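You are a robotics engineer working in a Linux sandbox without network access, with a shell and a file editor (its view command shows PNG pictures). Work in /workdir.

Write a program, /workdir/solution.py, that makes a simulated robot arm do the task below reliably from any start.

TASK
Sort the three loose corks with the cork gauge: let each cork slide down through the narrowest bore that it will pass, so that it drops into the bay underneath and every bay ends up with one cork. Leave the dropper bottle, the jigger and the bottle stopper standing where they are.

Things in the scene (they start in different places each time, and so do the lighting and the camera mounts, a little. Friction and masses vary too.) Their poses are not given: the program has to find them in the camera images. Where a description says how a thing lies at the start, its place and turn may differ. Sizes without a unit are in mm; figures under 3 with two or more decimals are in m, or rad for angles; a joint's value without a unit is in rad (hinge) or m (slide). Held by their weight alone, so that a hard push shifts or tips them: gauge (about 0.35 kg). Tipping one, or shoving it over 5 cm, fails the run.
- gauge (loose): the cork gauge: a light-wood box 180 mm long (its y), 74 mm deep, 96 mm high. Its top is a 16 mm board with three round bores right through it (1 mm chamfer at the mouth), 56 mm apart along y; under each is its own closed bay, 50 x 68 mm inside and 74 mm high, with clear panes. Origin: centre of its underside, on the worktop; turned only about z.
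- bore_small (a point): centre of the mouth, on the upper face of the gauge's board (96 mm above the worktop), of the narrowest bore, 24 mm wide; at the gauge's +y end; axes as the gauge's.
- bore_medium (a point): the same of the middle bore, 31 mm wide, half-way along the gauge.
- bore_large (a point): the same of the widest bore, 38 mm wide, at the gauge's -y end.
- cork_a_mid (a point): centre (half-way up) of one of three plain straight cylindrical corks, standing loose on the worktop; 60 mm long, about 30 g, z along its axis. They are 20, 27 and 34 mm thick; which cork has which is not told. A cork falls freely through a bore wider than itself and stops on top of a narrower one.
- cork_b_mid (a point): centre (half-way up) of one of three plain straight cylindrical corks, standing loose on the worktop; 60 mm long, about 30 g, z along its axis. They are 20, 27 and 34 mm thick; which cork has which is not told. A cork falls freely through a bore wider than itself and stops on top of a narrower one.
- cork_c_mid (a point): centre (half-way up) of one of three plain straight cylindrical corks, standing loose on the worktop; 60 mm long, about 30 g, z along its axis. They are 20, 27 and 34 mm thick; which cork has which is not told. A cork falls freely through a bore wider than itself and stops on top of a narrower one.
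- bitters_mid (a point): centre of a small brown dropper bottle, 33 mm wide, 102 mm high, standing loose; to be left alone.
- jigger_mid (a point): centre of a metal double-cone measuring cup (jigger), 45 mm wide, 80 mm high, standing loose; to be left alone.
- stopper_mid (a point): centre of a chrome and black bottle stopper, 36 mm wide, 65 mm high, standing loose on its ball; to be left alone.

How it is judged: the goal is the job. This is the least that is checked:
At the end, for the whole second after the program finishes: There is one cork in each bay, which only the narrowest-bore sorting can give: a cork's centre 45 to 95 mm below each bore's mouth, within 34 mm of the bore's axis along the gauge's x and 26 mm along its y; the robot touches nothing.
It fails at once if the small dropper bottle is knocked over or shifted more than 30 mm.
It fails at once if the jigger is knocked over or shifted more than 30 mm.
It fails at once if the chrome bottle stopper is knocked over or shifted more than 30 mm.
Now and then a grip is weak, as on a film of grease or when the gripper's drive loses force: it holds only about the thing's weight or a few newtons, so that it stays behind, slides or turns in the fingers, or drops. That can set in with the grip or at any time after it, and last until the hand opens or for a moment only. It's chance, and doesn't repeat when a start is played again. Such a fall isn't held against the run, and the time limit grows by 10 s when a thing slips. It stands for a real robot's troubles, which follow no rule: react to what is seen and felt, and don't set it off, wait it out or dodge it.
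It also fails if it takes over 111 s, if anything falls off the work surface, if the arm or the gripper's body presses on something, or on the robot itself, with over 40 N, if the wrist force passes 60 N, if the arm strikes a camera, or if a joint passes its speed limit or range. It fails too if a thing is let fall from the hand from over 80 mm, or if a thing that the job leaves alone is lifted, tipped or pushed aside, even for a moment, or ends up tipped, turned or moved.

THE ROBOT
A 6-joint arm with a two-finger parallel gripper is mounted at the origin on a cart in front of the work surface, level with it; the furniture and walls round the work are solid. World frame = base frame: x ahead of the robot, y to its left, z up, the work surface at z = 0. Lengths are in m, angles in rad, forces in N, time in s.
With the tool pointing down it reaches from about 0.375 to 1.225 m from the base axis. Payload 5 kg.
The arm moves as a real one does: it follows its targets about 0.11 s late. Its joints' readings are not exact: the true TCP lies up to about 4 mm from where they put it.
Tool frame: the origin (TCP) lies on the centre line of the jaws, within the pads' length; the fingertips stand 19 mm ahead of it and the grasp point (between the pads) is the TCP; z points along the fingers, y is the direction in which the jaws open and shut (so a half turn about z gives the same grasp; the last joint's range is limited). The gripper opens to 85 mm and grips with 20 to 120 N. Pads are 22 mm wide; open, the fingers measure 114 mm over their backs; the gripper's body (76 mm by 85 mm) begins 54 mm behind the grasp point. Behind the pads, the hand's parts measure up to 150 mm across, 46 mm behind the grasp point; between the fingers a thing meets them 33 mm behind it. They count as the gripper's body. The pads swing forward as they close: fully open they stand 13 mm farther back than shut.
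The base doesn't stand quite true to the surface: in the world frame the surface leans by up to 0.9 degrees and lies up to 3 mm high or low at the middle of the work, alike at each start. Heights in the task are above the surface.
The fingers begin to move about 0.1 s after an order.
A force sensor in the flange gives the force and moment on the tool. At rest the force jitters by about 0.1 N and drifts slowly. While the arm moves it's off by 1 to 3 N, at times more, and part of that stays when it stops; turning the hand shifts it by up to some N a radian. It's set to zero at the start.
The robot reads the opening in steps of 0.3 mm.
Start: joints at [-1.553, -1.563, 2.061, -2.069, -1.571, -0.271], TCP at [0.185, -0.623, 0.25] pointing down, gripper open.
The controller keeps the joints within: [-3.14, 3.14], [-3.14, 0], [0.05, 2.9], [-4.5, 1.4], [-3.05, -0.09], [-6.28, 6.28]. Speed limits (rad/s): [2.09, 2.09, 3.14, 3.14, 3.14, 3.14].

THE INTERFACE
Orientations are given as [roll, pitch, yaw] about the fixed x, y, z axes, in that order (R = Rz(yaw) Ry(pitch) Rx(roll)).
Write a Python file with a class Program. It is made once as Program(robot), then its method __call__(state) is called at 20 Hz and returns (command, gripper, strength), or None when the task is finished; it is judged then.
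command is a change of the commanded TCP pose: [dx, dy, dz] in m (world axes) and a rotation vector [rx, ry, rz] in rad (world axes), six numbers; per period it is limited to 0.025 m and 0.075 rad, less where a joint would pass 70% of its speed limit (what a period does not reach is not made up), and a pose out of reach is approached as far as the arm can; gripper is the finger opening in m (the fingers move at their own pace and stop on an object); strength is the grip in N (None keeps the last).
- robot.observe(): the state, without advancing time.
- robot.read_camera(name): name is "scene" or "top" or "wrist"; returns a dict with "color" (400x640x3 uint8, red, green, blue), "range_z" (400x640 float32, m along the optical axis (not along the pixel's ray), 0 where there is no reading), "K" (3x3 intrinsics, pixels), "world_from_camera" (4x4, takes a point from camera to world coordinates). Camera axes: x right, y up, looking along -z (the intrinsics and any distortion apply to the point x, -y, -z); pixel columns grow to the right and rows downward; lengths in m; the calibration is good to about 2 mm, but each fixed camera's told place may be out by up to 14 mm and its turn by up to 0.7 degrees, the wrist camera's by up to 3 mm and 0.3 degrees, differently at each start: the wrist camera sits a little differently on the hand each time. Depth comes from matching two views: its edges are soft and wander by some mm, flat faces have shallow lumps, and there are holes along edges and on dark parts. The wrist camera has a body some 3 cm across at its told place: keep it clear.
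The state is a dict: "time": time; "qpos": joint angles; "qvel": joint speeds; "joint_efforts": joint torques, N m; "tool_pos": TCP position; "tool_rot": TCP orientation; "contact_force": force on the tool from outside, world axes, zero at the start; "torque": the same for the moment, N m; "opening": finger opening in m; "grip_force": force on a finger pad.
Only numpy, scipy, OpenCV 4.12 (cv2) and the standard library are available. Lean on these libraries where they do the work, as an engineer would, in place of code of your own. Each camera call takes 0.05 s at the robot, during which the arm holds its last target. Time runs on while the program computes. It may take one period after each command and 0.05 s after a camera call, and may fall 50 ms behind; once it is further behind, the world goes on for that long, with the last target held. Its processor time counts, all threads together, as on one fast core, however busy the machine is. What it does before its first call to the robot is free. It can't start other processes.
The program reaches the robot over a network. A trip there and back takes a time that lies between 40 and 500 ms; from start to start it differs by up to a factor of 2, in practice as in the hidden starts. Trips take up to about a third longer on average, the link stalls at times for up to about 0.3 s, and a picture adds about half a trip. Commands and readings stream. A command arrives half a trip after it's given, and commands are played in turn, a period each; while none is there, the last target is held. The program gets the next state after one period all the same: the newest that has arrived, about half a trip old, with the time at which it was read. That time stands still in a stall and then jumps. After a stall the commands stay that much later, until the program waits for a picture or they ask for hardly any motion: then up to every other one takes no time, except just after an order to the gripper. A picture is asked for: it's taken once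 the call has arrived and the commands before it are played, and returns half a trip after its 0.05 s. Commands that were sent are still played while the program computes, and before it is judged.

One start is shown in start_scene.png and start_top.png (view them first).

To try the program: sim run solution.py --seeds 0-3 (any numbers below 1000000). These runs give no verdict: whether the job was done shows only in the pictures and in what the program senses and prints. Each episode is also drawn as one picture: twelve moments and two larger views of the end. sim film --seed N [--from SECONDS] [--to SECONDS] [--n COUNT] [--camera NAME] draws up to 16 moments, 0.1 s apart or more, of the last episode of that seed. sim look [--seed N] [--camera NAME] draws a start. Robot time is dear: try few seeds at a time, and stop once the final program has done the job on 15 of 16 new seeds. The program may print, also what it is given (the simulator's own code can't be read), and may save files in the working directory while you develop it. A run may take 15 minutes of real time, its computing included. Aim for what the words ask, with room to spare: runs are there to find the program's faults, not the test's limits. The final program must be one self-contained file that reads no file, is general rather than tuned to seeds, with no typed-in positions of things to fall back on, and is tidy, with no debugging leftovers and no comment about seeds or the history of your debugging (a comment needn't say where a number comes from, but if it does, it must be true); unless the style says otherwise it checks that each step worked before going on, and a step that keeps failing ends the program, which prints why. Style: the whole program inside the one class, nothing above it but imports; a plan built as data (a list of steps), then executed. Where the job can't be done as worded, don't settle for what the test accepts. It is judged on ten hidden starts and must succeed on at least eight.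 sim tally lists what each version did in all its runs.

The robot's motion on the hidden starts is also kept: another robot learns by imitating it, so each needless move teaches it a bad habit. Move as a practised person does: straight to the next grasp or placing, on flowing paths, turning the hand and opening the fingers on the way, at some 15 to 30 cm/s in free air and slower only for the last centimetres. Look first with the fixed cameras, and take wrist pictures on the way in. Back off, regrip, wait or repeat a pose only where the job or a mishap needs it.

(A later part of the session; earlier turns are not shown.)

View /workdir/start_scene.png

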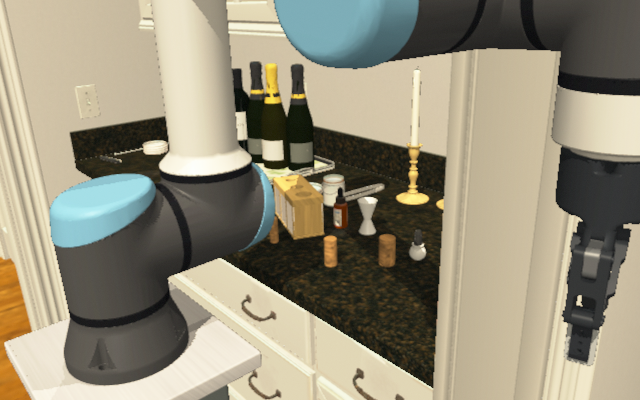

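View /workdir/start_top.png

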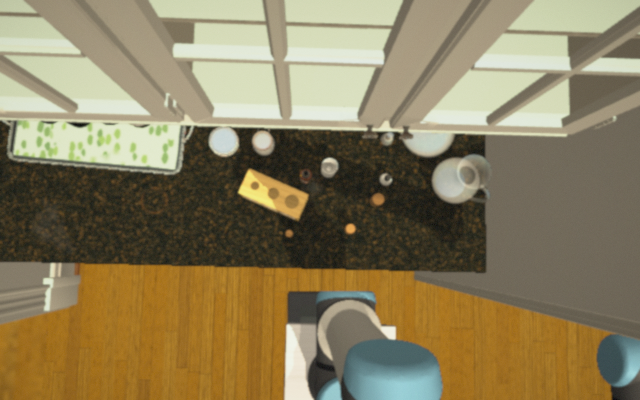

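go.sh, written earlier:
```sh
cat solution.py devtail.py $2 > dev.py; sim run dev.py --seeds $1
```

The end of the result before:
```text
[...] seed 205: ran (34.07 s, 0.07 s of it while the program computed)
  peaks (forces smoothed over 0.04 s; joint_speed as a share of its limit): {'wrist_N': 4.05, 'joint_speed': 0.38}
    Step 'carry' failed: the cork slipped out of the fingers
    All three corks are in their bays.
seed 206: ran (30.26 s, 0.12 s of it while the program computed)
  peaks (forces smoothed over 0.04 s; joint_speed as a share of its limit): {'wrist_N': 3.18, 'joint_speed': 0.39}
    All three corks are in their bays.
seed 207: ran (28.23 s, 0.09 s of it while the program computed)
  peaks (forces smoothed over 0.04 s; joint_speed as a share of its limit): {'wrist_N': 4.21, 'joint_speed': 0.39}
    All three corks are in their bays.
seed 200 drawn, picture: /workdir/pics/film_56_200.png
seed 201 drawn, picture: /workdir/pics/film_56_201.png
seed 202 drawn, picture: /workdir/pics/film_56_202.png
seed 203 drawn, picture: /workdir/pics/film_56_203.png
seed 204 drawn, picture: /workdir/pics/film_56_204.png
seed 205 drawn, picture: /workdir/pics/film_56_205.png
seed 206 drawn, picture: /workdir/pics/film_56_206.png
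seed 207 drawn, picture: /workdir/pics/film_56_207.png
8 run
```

```bash
cd /workdir; sim run solution.py --seeds 208-215 | grep -v -e printed -e drawn; python3 -c "
import cv2,numpy as np,glob
F=[glob.glob(f'pics/film_*_{s}.png')[0] for s in range(200,216)];I=[cv2.imread(f) for f in F]
W=[cv2.resize(i[675:,:600],(480,360)) for i in I];T=[cv2.resize(i[780:1000,700:1140],(480,240)) for i in I]
cv2.imwrite('a.png',np.vstack([np.hstack(W[k:k+4]) for k in range(0,16,4)]))
cv2.imwrite('b.png',np.vstack([np.hstack(T[k:k+4]) for k in range(0,16,4)]))"
```

View /workdir/a.png

View /workdir/b.png

View /workdir/pics/film_56_201.png

```text
seed 208: ran (29.24 s, 0.09 s of it while the program computed)
  peaks (forces smoothed over 0.04 s; joint_speed as a share of its limit): {'wrist_N': 4.21, 'joint_speed': 0.41}
    All three corks are in their bays.
seed 209: ran (30.45 s, 0.2 s of it while the program computed)
  peaks (forces smoothed over 0.04 s; joint_speed as a share of its limit): {'wrist_N': 4.25, 'joint_speed': 0.39}
    All three corks are in their bays.
seed 210: ran (27.92 s, 0.14 s of it while the program computed)
  peaks (forces smoothed over 0.04 s; joint_speed as a share of its limit): {'wrist_N': 3.11, 'joint_speed': 0.38}
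    All three corks are in their bays.
seed 211: ran (29.02 s, 0.12 s of it while the program computed)
  peaks (forces smoothed over 0.04 s; joint_speed as a share of its limit): {'wrist_N': 3.75, 'joint_speed': 0.38}
    All three corks are in their bays.
seed 212: ran (30.82 s, 0.07 s of it while the program computed)
  peaks (forces smoothed over 0.04 s; joint_speed as a share of its limit): {'wrist_N': 4.35, 'joint_speed': 0.37}
    All three corks are in their bays.
seed 213: ran (28.92 s, 0.19 s of it while the program computed)
  peaks (forces smoothed over 0.04 s; joint_speed as a share of its limit): {'wrist_N': 3.84, 'joint_speed': 0.39}
    All three corks are in their bays.
seed 214: ran (31.22 s, 0.09 s of it while the program computed)
  peaks (forces smoothed over 0.04 s; joint_speed as a share of its limit): {'wrist_N': 4.06, 'joint_speed': 0.41}
    All three corks are in their bays.
seed 215: ran (30.12 s, 0.13 s of it while the program computed)
  peaks (forces smoothed over 0.04 s; joint_speed as a share of its limit): {'wrist_N': 4.84, 'joint_speed': 0.39}
    All three corks are in their bays.
8 run
```

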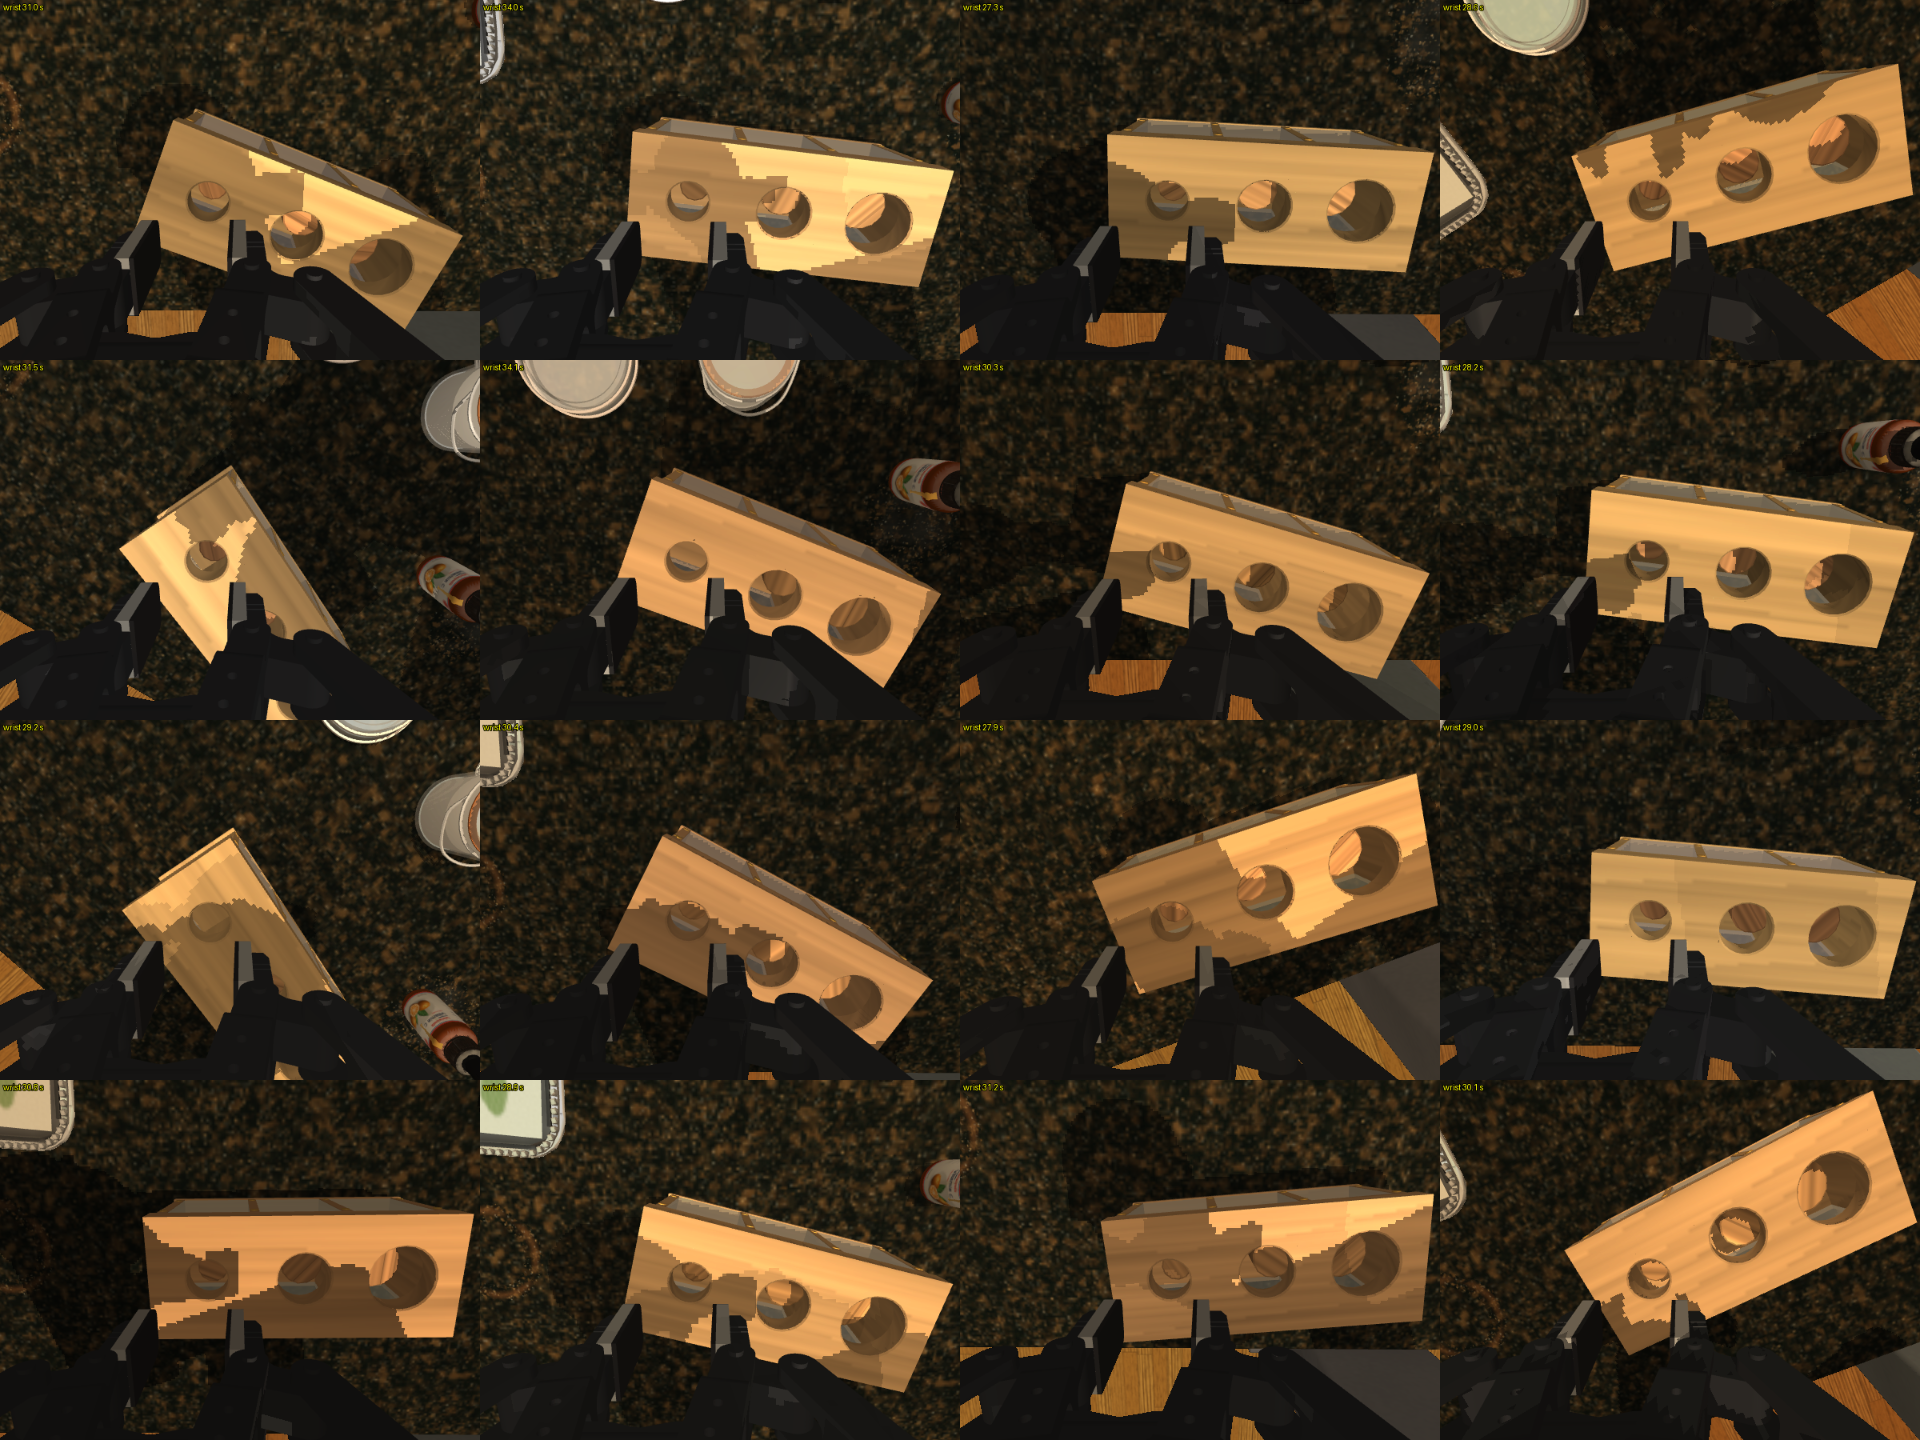

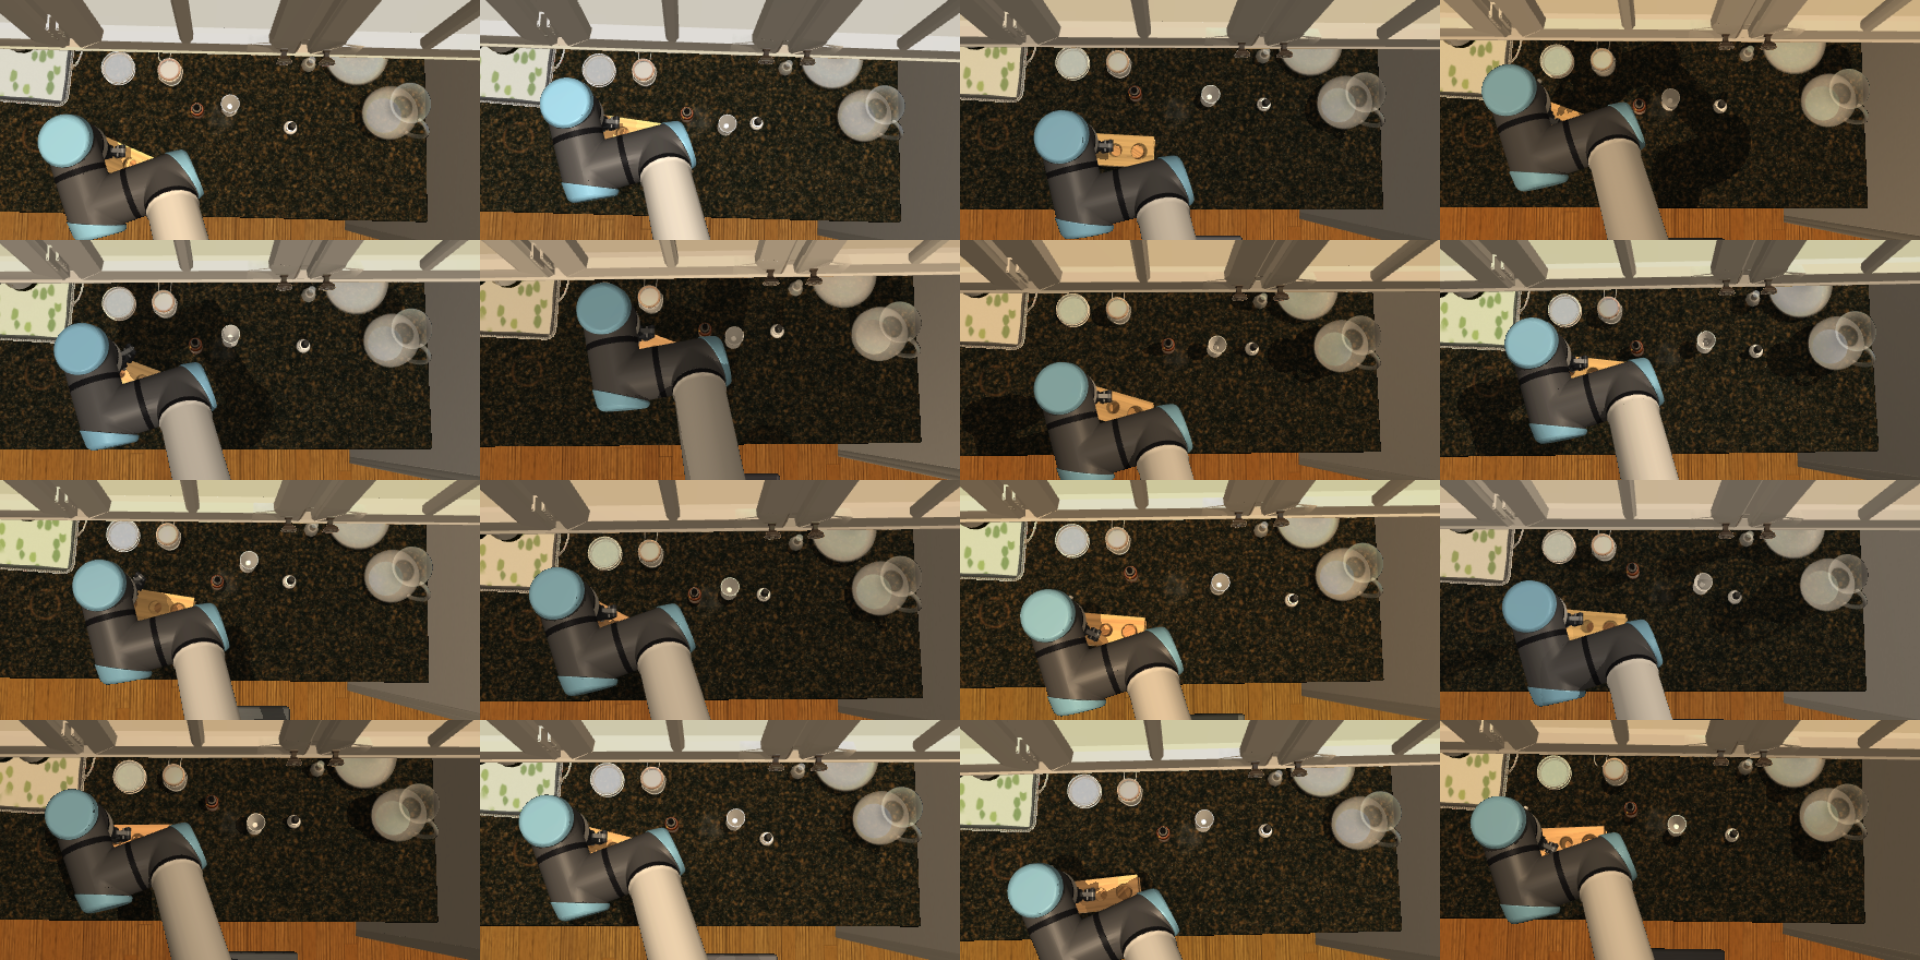

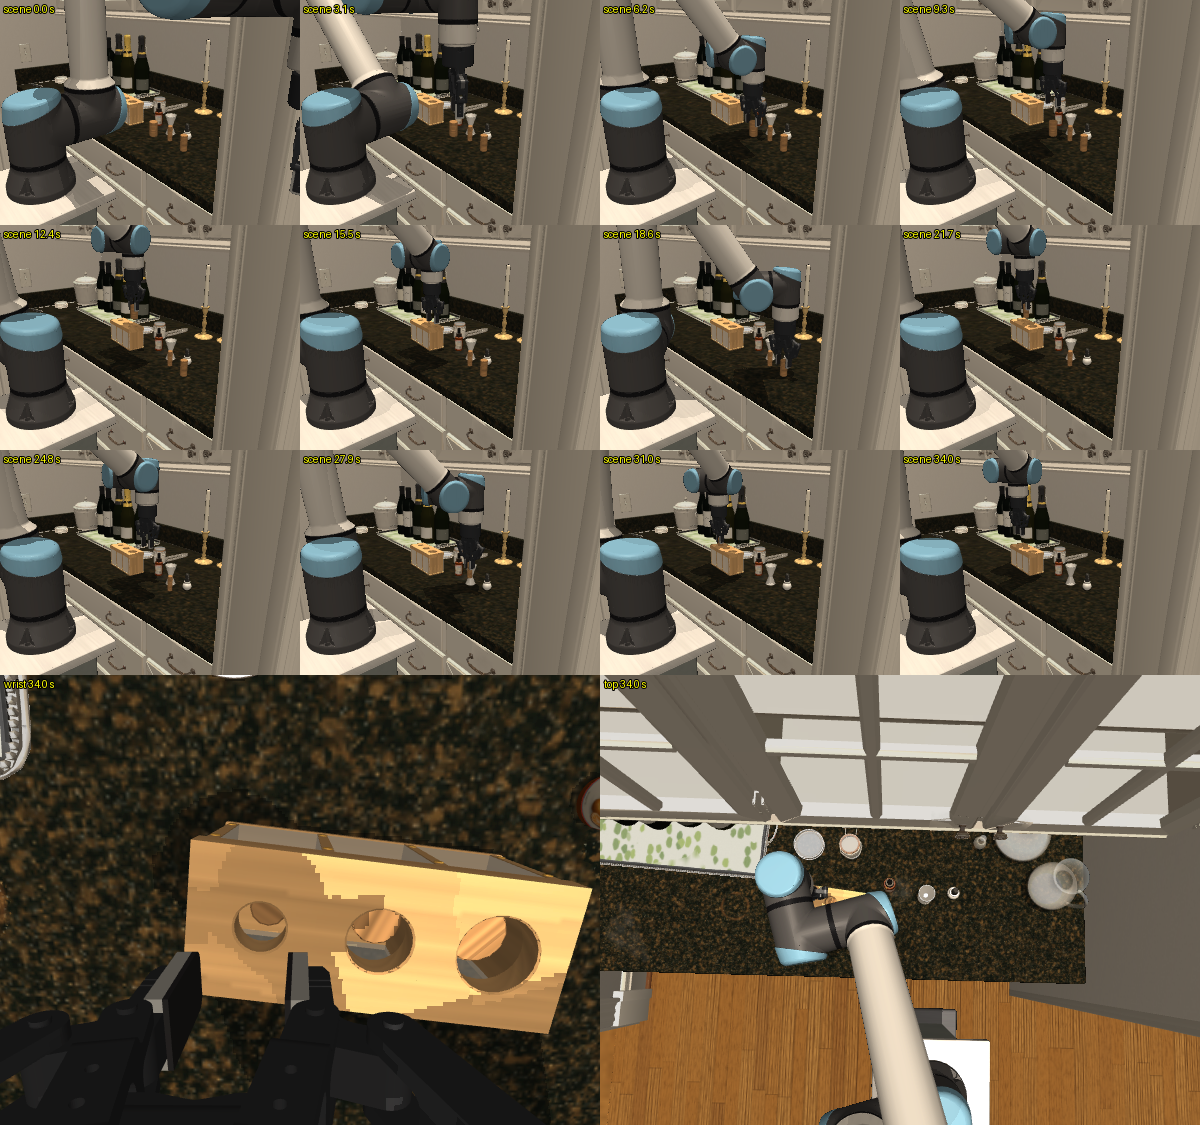

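```bash
cd /workdir; sim film --seed 205 --from 30.6 --to 33.4 --n 12 --camera wrist; sim film --seed 208 --from 25.8 --to 28.6 --n 12 --camera wrist; python3 -c "
import cv2,numpy as np,glob
cv2.imwrite('a.png',np.vstack([cv2.imread(sorted(glob.glob(f'pics/part_*_{s}.png'))[-1]) for s in (205,208)]))"; sim tally | tail -20
```

View /workdir/a.png

```text
picture: /workdir/pics/part_1_205.png
picture: /workdir/pics/part_2_208.png
version 1, cap.py: 4 runs, on seeds 0-3; peak wrist force 0 N, highest fall 0 mm, largest shift of a thing to be left alone 0 mm
version 2, probe.py: 2 runs, on seeds 0,3; peak wrist force 2 N, highest fall 0 mm, largest shift of a thing to be left alone 0 mm
version 3, dev.py: 3 runs, on seeds 0-2; peak wrist force 4 N, highest fall 44 mm, largest shift of a thing to be left alone 0 mm
version 4, dev.py: 8 runs, on seeds 3-10; peak wrist force 4 N, highest fall 44 mm, largest shift of a thing to be left alone 0 mm
version 5, dev.py: 3 runs, on seeds 4,9,11; peak wrist force 4 N, highest fall 175 mm, largest shift of a thing to be left alone 0 mm
version 6, dev.py: 1 runs, on seeds 12; peak wrist force 53 N, highest fall 42 mm, largest shift of a thing to be left alone 0 mm
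version 7, dev.py: 2 runs, on seeds 13-14; peak wrist force 5 N, highest fall 73 mm, largest shift of a thing to be left alone 0 mm
version 8, dev.py: 1 runs, on seeds 15; peak wrist force 4 N, highest fall 42 mm, largest shift of a thing to be left alone 0 mm
version 9, sv.py: 24 runs, on seeds 100-123; peak wrist force 0 N, highest fall 0 mm, largest shift of a thing to be left alone 0 mm
version 10, solution.py as it stands: 16 runs, on seeds 200-215; peak wrist force 5 N, highest fall 44 mm, largest shift of a thing to be left alone 0 mm
```

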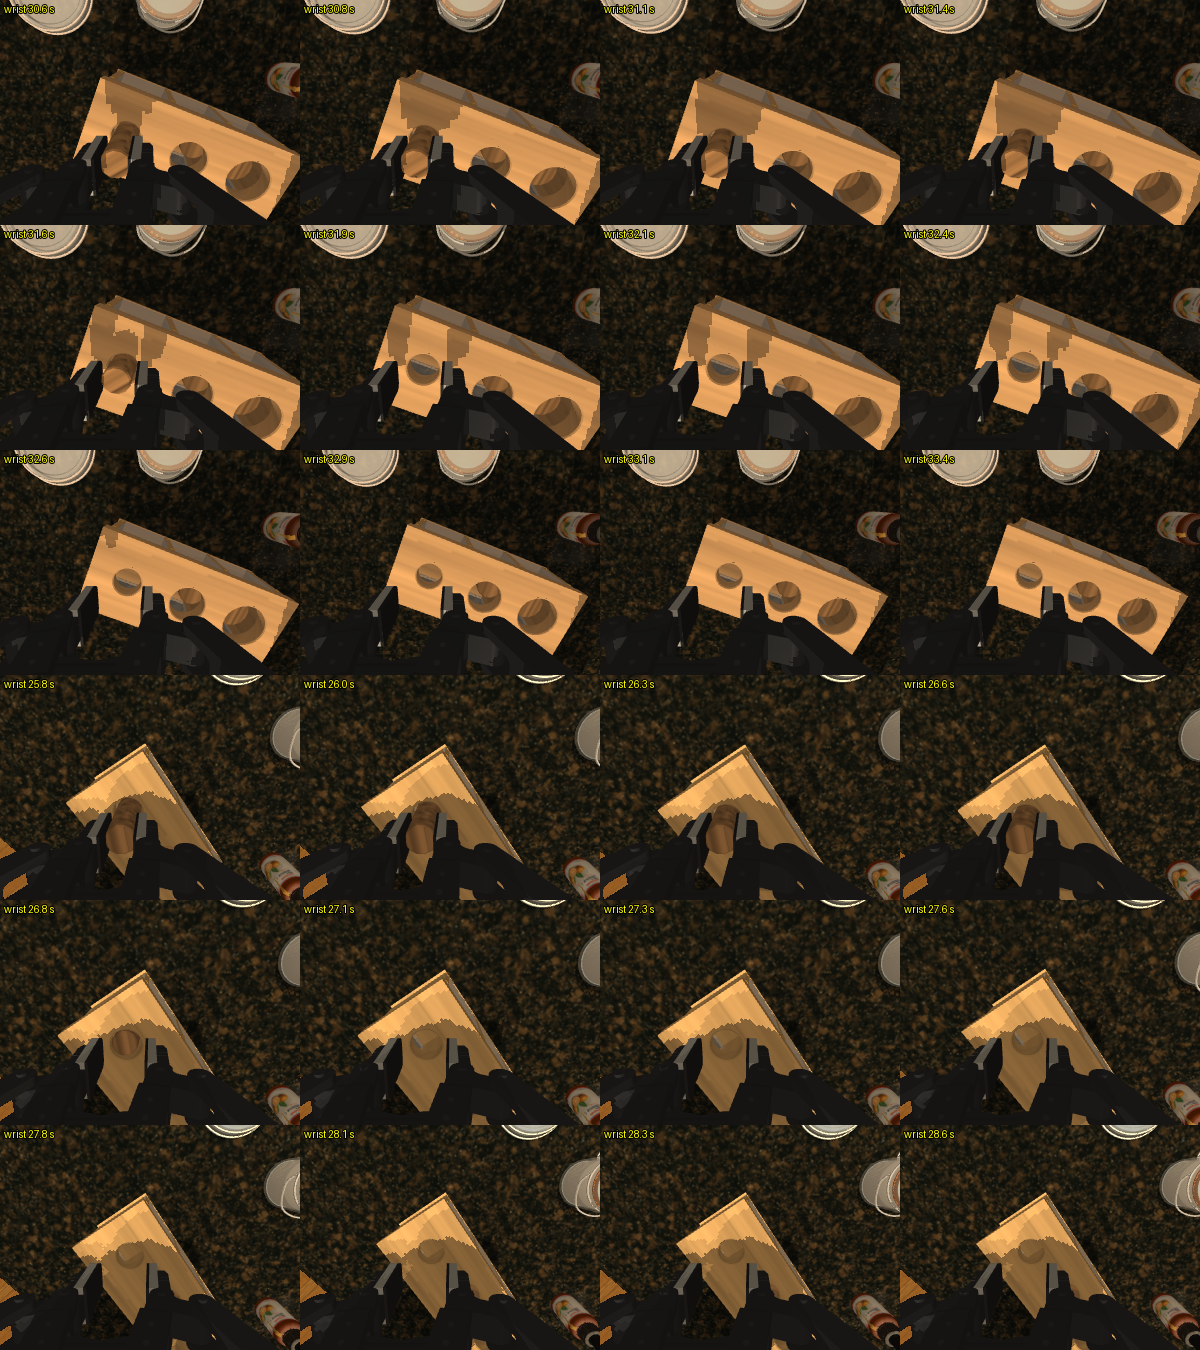

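```bash
cd /workdir; rm -rf d __pycache__ a.png b.png c.png cap.py probe.py dev.py devtail.py inj*.py w.py sv.py v.py u.py pv.py wall.py offline.py go.sh; ls; grep -nE 'open\(|pickle|seed|debug' solution.py; sim tally | tail -1
```

```text
pics
solution.py
start_scene.png
start_top.png
version 10, solution.py as it stands: 16 runs, on seeds 200-215; peak wrist force 5 N, highest fall 44 mm, largest shift of a thing to be left alone 0 mm
```

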